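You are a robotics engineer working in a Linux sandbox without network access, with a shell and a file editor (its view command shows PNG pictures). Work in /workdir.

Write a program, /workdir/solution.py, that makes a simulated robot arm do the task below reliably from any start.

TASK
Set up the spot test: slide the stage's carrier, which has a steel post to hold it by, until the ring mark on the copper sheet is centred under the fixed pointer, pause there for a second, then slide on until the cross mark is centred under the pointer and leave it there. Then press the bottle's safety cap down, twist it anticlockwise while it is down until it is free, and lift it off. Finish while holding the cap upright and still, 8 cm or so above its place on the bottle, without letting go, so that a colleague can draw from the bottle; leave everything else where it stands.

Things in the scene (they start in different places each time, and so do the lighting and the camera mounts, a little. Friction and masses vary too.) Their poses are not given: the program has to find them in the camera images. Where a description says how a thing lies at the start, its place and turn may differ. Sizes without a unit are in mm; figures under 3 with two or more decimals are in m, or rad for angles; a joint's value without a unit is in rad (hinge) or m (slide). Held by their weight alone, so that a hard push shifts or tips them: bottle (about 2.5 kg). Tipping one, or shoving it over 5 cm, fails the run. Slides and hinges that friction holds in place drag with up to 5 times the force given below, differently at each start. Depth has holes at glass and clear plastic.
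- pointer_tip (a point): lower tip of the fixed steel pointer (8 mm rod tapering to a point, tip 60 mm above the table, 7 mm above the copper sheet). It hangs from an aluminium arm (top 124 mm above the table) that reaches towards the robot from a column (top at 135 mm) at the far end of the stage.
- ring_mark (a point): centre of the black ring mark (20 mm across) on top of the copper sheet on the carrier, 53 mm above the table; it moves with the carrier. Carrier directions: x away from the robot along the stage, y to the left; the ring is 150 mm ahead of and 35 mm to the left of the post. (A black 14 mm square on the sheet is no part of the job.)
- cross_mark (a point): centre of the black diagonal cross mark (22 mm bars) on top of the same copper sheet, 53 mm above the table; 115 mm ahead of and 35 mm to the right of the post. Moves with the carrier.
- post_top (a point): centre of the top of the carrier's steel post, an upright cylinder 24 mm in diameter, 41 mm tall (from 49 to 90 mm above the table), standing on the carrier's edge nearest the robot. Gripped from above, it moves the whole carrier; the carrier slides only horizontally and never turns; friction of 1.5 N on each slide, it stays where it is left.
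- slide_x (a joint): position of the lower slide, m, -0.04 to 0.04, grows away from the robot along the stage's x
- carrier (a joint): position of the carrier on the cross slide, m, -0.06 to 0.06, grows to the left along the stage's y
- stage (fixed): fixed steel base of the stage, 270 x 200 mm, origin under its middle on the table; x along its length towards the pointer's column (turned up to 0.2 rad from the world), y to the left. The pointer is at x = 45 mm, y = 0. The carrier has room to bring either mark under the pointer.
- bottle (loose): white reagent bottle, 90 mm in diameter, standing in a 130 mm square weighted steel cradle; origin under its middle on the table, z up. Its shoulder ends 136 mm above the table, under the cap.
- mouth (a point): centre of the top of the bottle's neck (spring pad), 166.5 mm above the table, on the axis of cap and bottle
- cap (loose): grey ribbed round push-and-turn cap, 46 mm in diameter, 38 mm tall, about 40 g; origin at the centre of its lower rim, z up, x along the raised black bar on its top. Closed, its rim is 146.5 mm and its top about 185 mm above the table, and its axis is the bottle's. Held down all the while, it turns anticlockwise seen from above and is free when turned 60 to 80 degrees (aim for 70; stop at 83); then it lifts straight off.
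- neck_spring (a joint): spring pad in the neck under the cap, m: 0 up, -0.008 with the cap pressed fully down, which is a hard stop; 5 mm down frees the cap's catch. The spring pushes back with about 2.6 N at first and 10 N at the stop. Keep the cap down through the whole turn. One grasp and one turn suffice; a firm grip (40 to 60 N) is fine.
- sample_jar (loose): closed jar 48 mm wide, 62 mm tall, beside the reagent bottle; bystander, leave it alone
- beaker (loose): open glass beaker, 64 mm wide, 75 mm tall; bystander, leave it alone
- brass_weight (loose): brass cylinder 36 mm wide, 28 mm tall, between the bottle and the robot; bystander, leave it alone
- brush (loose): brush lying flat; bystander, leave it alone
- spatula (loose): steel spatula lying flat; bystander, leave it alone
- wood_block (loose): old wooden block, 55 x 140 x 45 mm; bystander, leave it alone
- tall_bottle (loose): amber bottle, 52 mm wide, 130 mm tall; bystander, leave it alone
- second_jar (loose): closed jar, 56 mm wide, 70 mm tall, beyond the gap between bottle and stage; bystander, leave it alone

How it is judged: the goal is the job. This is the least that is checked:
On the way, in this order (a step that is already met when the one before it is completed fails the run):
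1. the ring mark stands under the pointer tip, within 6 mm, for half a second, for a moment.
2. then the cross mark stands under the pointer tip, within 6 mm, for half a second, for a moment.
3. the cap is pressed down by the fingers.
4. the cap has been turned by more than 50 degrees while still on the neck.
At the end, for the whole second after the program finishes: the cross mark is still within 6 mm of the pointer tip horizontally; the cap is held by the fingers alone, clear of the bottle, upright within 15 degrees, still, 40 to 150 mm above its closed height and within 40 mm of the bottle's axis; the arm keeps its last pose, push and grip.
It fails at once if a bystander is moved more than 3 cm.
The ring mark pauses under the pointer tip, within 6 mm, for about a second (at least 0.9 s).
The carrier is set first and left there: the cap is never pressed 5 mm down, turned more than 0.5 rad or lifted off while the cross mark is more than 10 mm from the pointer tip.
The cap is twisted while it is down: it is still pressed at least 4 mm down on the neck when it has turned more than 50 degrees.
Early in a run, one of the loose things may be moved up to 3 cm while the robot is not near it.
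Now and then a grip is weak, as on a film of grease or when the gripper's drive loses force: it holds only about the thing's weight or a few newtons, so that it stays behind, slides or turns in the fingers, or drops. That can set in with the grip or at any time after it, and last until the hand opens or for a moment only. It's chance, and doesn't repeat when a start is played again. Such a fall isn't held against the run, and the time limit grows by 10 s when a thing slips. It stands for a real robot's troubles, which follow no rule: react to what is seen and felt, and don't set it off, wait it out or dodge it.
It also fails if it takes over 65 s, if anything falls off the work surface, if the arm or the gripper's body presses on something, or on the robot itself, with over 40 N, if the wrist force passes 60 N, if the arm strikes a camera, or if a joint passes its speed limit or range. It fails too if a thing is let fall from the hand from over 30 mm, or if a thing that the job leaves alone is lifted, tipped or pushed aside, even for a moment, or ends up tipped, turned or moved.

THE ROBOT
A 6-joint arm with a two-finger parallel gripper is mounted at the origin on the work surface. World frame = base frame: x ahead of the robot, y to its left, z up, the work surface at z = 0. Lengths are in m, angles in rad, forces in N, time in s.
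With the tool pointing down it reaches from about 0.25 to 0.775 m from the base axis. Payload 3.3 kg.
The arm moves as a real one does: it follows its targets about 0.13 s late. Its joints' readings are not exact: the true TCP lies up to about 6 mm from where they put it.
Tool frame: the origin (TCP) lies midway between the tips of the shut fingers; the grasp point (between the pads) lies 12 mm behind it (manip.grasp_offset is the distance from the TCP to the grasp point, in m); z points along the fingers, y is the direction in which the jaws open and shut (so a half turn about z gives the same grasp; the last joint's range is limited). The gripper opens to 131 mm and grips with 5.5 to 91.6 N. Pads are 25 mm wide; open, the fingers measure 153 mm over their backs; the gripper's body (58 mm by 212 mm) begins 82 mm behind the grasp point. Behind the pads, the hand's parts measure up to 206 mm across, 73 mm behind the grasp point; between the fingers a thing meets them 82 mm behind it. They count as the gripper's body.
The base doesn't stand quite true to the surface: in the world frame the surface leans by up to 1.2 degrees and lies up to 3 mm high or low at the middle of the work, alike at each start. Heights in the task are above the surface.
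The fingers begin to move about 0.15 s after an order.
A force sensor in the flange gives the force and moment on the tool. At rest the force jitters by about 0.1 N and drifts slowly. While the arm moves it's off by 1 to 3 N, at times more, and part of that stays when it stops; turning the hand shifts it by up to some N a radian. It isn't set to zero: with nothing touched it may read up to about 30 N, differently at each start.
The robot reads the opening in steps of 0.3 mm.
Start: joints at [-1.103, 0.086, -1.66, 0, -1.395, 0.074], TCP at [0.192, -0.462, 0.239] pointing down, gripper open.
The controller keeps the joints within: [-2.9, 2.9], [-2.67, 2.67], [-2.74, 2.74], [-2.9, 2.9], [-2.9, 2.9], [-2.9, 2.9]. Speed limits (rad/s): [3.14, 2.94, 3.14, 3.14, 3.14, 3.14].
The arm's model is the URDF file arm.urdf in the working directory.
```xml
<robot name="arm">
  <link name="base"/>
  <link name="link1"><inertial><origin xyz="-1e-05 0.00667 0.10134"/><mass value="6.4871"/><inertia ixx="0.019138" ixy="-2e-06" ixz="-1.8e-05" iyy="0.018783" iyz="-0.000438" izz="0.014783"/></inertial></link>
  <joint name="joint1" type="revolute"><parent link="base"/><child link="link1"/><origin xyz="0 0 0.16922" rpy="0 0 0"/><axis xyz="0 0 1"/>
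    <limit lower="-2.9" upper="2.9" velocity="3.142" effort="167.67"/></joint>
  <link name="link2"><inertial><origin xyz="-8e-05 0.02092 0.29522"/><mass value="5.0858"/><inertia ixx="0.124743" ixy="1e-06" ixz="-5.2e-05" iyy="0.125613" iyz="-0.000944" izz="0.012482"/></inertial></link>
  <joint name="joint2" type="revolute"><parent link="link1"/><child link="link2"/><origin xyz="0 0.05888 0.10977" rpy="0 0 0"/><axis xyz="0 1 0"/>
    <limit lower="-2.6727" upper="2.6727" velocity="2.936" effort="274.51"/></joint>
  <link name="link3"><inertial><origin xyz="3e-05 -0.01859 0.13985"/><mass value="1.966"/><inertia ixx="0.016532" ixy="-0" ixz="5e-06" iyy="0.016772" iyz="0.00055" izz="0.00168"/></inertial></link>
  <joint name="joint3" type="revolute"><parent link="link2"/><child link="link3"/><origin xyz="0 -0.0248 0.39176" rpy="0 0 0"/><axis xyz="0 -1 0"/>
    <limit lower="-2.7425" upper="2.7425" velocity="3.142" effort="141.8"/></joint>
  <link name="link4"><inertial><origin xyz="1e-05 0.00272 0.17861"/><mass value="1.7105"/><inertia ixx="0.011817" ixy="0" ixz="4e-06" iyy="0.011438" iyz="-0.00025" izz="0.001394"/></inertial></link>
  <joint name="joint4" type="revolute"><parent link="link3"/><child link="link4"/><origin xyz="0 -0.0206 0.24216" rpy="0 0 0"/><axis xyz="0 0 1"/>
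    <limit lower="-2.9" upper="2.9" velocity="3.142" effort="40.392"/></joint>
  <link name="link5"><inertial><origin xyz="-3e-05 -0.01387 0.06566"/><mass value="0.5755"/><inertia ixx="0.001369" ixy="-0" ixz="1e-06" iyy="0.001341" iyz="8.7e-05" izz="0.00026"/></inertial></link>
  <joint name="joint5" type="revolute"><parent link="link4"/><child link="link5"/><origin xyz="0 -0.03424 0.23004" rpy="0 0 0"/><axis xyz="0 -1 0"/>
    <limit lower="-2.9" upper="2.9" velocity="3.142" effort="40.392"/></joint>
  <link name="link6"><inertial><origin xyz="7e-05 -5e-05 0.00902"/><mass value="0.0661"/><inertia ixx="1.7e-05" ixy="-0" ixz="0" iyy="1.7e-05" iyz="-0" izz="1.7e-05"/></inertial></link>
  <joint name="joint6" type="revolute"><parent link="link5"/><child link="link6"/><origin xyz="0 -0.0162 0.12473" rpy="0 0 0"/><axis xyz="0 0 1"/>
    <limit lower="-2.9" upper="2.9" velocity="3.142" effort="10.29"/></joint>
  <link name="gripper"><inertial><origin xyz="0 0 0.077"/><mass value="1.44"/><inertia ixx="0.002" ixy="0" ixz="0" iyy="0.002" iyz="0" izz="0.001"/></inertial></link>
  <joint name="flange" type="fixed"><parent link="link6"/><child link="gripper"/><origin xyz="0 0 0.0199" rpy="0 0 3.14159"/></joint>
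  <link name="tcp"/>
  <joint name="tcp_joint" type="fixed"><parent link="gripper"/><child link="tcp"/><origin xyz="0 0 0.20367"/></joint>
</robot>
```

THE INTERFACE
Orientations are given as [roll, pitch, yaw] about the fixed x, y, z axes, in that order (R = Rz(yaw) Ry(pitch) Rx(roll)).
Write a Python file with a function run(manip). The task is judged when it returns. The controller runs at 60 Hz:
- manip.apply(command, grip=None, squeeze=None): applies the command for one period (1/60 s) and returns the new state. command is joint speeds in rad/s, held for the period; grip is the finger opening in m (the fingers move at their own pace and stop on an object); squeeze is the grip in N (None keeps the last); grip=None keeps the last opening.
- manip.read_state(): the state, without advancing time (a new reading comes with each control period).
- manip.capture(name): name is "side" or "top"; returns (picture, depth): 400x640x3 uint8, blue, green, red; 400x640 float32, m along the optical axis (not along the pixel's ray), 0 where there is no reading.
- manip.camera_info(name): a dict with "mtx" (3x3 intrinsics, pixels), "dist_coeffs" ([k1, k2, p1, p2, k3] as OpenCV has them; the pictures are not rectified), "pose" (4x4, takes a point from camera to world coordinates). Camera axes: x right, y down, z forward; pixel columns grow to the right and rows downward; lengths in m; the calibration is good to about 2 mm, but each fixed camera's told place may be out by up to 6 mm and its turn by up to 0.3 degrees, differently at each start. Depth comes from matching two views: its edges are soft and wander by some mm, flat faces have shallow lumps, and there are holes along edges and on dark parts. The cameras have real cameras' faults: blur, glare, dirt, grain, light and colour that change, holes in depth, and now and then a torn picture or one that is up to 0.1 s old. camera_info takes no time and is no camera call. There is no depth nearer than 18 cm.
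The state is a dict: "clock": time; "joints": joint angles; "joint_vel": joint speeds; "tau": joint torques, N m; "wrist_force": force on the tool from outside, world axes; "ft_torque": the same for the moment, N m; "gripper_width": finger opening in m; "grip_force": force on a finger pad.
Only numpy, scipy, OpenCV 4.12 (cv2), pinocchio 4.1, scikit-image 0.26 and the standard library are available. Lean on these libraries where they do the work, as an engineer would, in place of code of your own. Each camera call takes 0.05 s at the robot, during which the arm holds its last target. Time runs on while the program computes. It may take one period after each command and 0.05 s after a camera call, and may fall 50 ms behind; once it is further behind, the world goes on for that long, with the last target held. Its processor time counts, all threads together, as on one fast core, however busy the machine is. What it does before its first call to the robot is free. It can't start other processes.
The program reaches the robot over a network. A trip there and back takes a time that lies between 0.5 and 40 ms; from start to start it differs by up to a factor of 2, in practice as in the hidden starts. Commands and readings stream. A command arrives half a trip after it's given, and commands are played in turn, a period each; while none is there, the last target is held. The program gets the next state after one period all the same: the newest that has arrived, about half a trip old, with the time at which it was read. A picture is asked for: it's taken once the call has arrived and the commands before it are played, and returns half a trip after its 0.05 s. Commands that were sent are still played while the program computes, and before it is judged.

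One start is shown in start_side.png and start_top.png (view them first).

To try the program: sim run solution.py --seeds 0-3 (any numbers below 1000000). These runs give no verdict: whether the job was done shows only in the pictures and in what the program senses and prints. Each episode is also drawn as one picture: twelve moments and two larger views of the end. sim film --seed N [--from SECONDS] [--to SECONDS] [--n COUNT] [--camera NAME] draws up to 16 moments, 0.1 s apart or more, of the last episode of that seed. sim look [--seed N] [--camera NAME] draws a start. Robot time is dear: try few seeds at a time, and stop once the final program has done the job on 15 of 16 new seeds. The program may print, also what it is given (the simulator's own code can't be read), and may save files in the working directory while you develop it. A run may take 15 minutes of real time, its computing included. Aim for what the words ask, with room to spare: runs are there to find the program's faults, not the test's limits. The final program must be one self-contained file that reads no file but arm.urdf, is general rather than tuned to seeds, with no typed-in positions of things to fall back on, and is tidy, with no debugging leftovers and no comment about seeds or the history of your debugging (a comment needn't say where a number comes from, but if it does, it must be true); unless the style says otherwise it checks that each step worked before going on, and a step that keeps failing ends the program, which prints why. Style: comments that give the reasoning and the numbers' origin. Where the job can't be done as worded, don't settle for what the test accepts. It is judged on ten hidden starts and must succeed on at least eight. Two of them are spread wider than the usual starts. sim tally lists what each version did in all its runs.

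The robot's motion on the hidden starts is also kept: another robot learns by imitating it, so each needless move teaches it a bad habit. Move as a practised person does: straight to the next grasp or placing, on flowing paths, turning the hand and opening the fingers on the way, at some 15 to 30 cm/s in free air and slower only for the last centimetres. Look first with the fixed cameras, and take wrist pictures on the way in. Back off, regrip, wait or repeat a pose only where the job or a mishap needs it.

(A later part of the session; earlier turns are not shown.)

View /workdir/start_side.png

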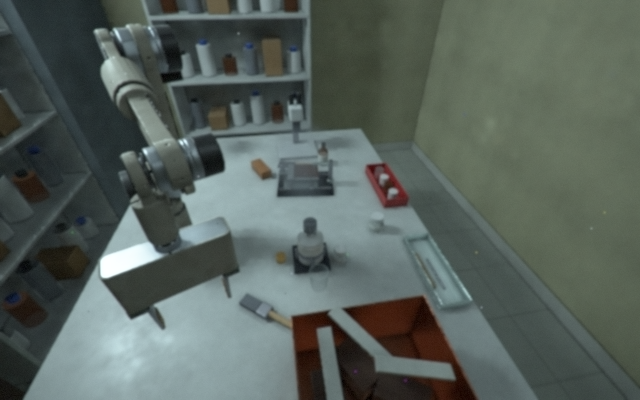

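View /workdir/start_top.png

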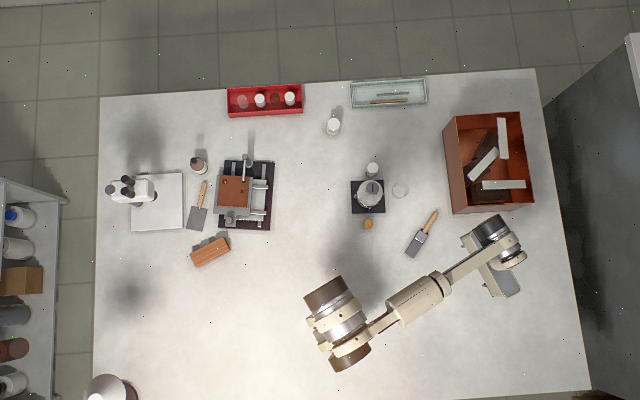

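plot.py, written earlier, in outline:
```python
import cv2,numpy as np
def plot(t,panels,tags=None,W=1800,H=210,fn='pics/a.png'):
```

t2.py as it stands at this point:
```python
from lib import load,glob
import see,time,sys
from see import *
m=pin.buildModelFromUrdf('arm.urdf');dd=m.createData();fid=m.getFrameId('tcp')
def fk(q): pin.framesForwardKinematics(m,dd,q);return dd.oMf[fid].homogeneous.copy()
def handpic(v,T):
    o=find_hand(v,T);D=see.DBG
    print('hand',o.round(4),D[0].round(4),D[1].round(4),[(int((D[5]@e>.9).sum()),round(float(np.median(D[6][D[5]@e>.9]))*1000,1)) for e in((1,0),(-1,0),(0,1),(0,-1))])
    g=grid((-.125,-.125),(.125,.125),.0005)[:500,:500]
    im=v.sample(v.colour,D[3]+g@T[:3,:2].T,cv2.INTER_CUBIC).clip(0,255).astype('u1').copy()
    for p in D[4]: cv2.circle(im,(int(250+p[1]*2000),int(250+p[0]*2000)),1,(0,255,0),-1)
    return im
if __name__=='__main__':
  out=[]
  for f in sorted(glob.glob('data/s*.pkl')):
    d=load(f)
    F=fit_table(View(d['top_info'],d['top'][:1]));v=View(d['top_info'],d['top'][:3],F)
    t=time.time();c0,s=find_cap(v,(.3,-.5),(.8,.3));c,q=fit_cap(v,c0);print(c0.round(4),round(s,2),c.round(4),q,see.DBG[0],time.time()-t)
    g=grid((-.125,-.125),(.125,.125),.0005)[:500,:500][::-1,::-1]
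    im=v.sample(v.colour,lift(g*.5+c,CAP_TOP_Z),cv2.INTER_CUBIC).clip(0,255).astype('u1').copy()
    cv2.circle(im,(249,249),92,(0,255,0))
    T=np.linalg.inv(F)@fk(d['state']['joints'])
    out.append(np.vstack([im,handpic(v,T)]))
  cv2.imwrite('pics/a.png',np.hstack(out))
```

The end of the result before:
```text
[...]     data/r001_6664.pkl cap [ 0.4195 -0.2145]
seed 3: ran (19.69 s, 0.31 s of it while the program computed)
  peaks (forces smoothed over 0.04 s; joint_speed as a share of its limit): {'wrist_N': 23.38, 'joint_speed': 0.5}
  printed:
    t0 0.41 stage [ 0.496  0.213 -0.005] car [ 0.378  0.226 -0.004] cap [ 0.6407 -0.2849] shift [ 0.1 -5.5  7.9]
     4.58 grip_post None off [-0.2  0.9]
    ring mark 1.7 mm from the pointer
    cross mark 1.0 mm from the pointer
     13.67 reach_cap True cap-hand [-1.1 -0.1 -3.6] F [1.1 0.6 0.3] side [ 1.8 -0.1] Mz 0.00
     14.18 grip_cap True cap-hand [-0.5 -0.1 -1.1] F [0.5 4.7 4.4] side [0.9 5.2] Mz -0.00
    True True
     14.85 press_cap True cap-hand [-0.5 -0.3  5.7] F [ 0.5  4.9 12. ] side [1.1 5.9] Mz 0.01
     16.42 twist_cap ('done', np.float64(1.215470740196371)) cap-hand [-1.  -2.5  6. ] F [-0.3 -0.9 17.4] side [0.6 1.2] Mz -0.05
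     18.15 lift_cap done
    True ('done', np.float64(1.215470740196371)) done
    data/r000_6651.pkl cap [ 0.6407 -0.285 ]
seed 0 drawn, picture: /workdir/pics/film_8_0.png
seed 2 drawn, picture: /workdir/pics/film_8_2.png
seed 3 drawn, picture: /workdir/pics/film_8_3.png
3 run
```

```bash
cd /workdir; cat > sh.py <<'E'
import sys,pickle,glob
from plot import *
log,pics=pickle.load(open(glob.glob('data/'+sys.argv[1]+'*')[0],'rb'))
a=[float(x) for x in sys.argv[2:]]
show(log,a[0],a[1])
if len(a)>2:show(log,a[2],a[3],'pics/b.png')
E
python3 sh.py r000 0 11.5 11 20
```

View /workdir/pics/a.png

View /workdir/pics/b.png

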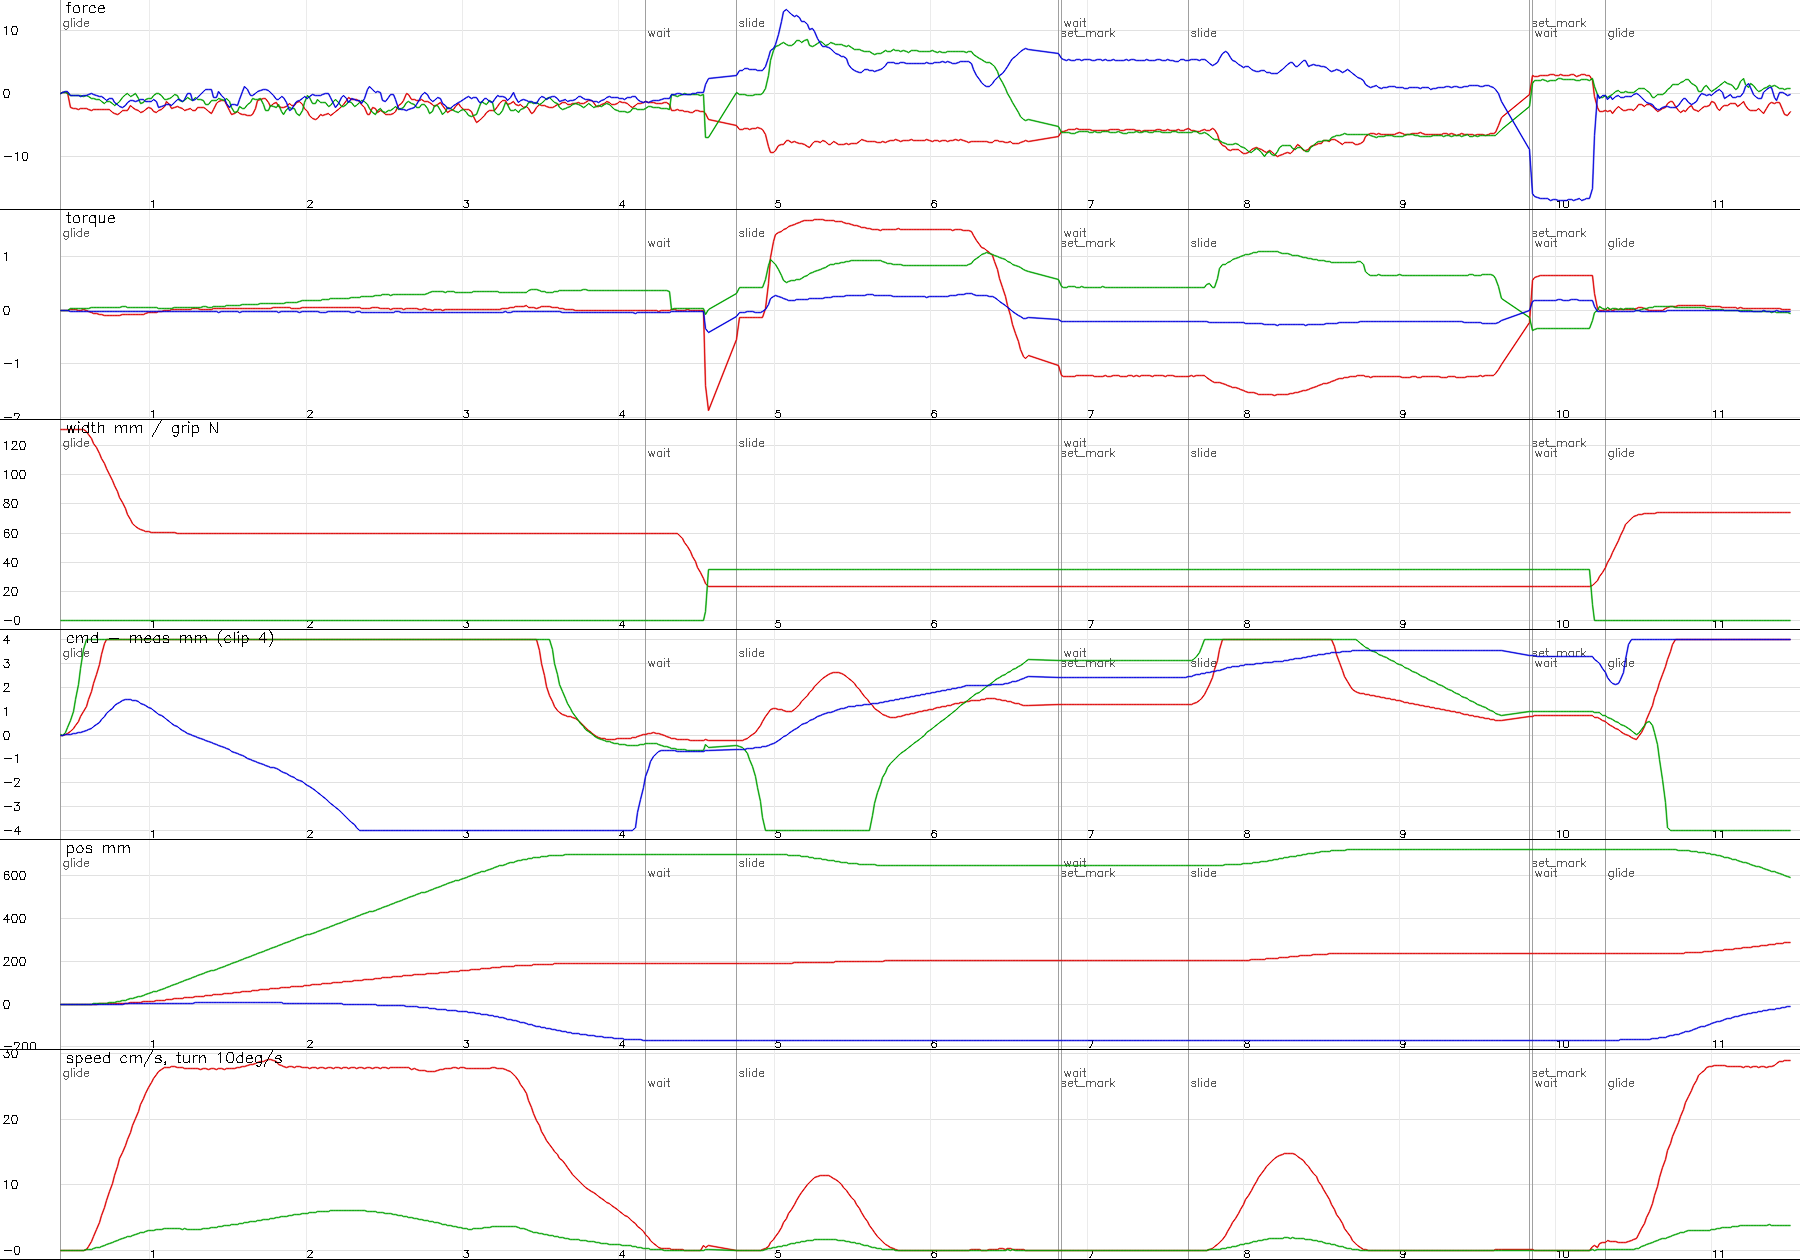

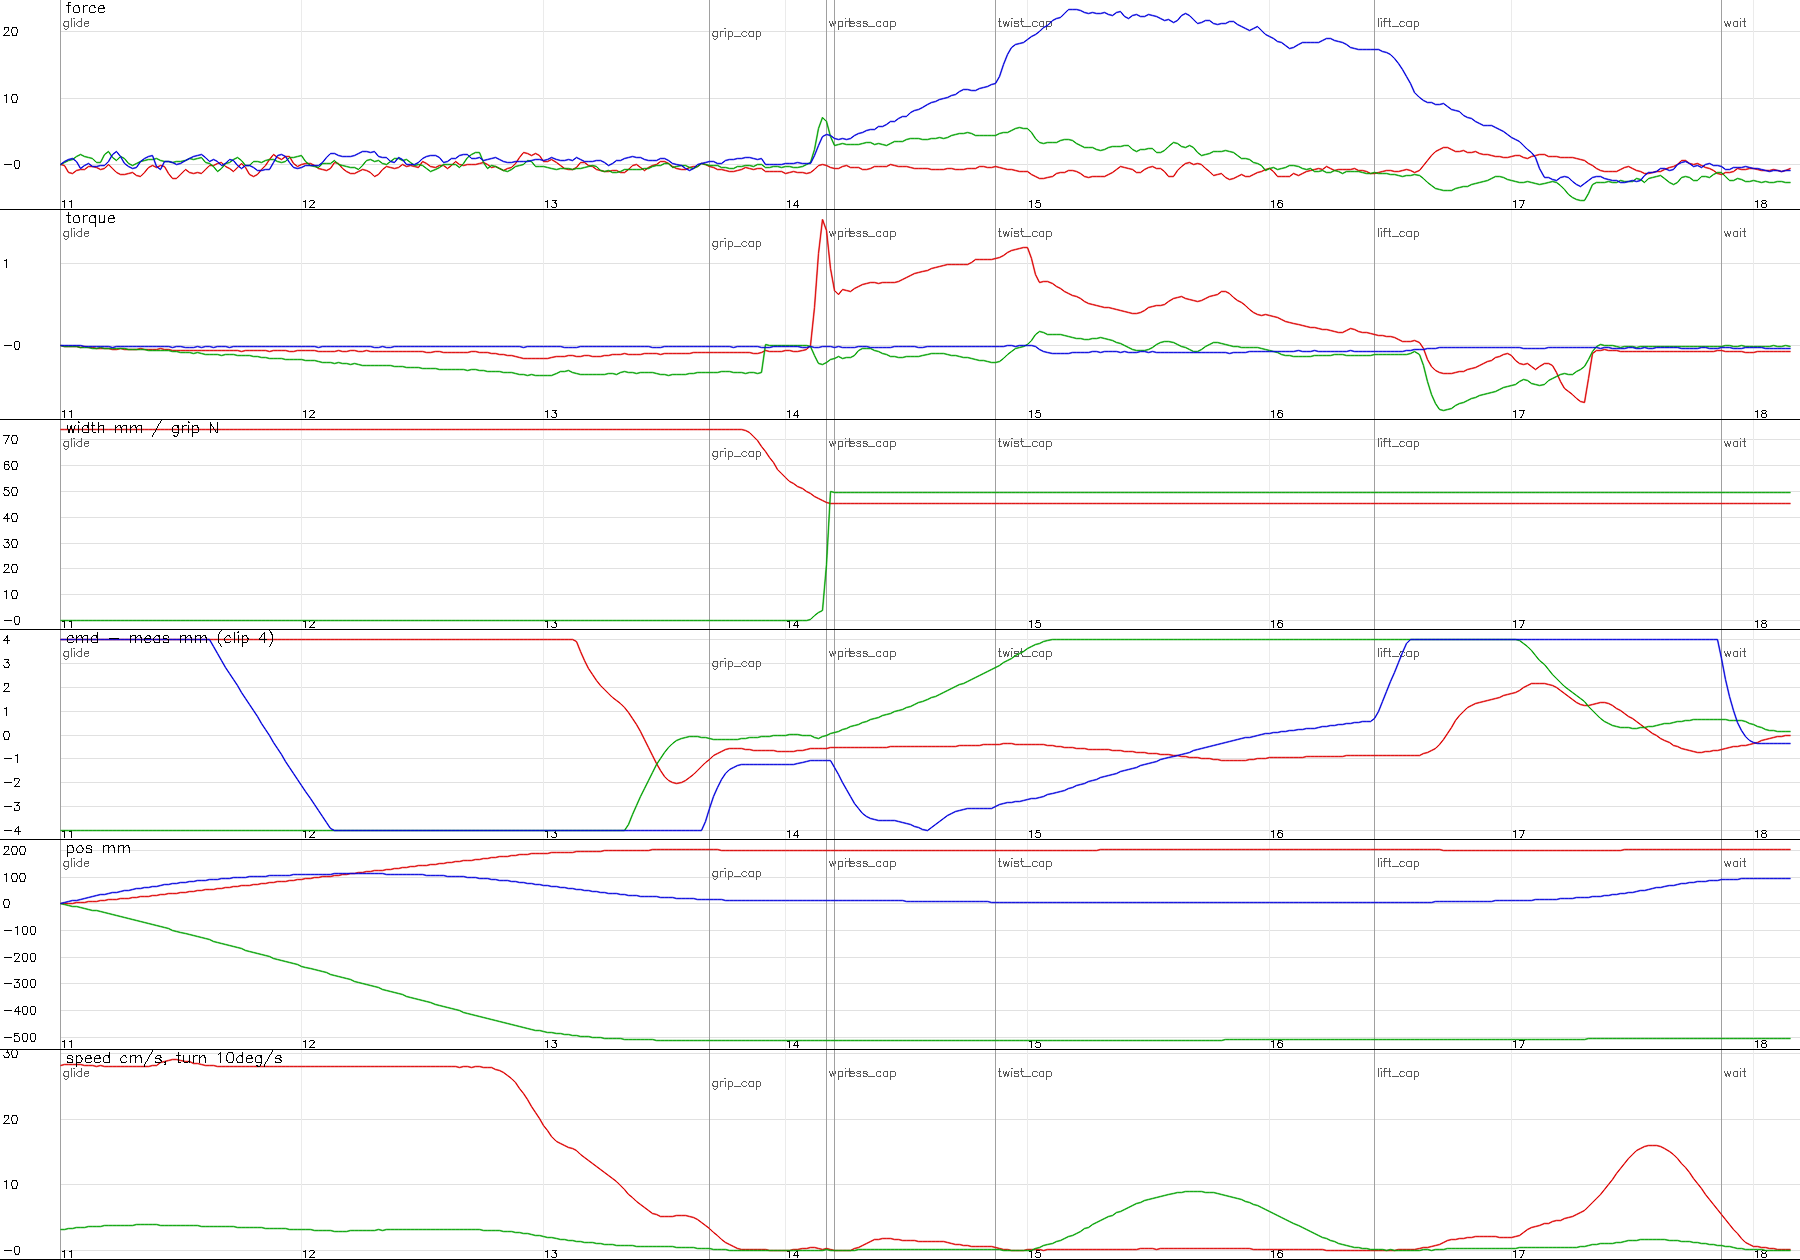

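```bash
cd /workdir; cat > idn.py <<'E'
from t2 import *
from plot import *
log,_=load('data/first.pkl')
g=lambda k:np.array([l[k] for l in log]);t=g('clock');q=g('joints');qc=g('qc');qd=g('joint_vel');tau=g('tau')
G=np.array([pin.rnea(m,dd,a,np.zeros(6),np.zeros(6)).copy() for a in q])
f=g('wrist_force');f=f-f[260]
X=[]
for a,b in zip(q,f):
    J=pin.computeFrameJacobian(m,dd,a,fid,pin.LOCAL_WORLD_ALIGNED);X.append(J[:3].T@b)
X=np.array(X)
for j in range(6):
    best=[]
    for d in range(0,8):
        i=np.arange(10,len(t));i=i[(abs(qd[i,j])>.02)&(t[i]-t[i-10]<.18)]
        if len(i)<20:continue
        A=np.c_[qd[i,j],np.sign(qd[i,j]),np.gradient(qd[:,j])[i]*60];e=qc[i-d,j]-q[i,j]
        c=np.linalg.lstsq(A,e,rcond=None)[0];best.append((np.std(A@c-e).round(5),d,c.round(4)))
    if best:print(j,best[0],min(best,key=lambda x:x[0]))
s=(t>4)&(t<14)
plot(t[s],[x for j in(0,1,2) for x in((f'j{j} e mrad',((qc-q)[s,j]*1e3).clip(-10,10)),('tau-g, ext, qd*20',np.c_[(tau-G)[s,j],X[s,j],qd[s,j]*20]))],g('tag')[s])
E
python3 idn.py
```

View /workdir/pics/a.png

```text
0 (np.float64(0.00323), 0, array([0.1247, 0.0035, 0.0071])) (np.float64(0.00321), 7, array([ 0.0082,  0.0038, -0.001 ]))
1 (np.float64(0.00294), 0, array([0.1235, 0.0036, 0.0093])) (np.float64(0.00285), 4, array([0.0583, 0.0039, 0.0034]))
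2 (np.float64(0.00136), 0, array([0.1206, 0.001 , 0.0074])) (np.float64(0.00136), 0, array([0.1206, 0.001 , 0.0074]))
3 (np.float64(0.00216), 0, array([0.1255, 0.002 , 0.0045])) (np.float64(0.00175), 7, array([ 0.0144,  0.002 , -0.0007]))
4 (np.float64(0.0021), 0, array([0.1257, 0.0016, 0.0058])) (np.float64(0.00199), 2, array([0.0919, 0.0019, 0.0031]))
5 (np.float64(0.00115), 0, array([0.1272, 0.0004, 0.005 ])) (np.float64(0.00097), 3, array([0.0779, 0.0003, 0.0001]))
```

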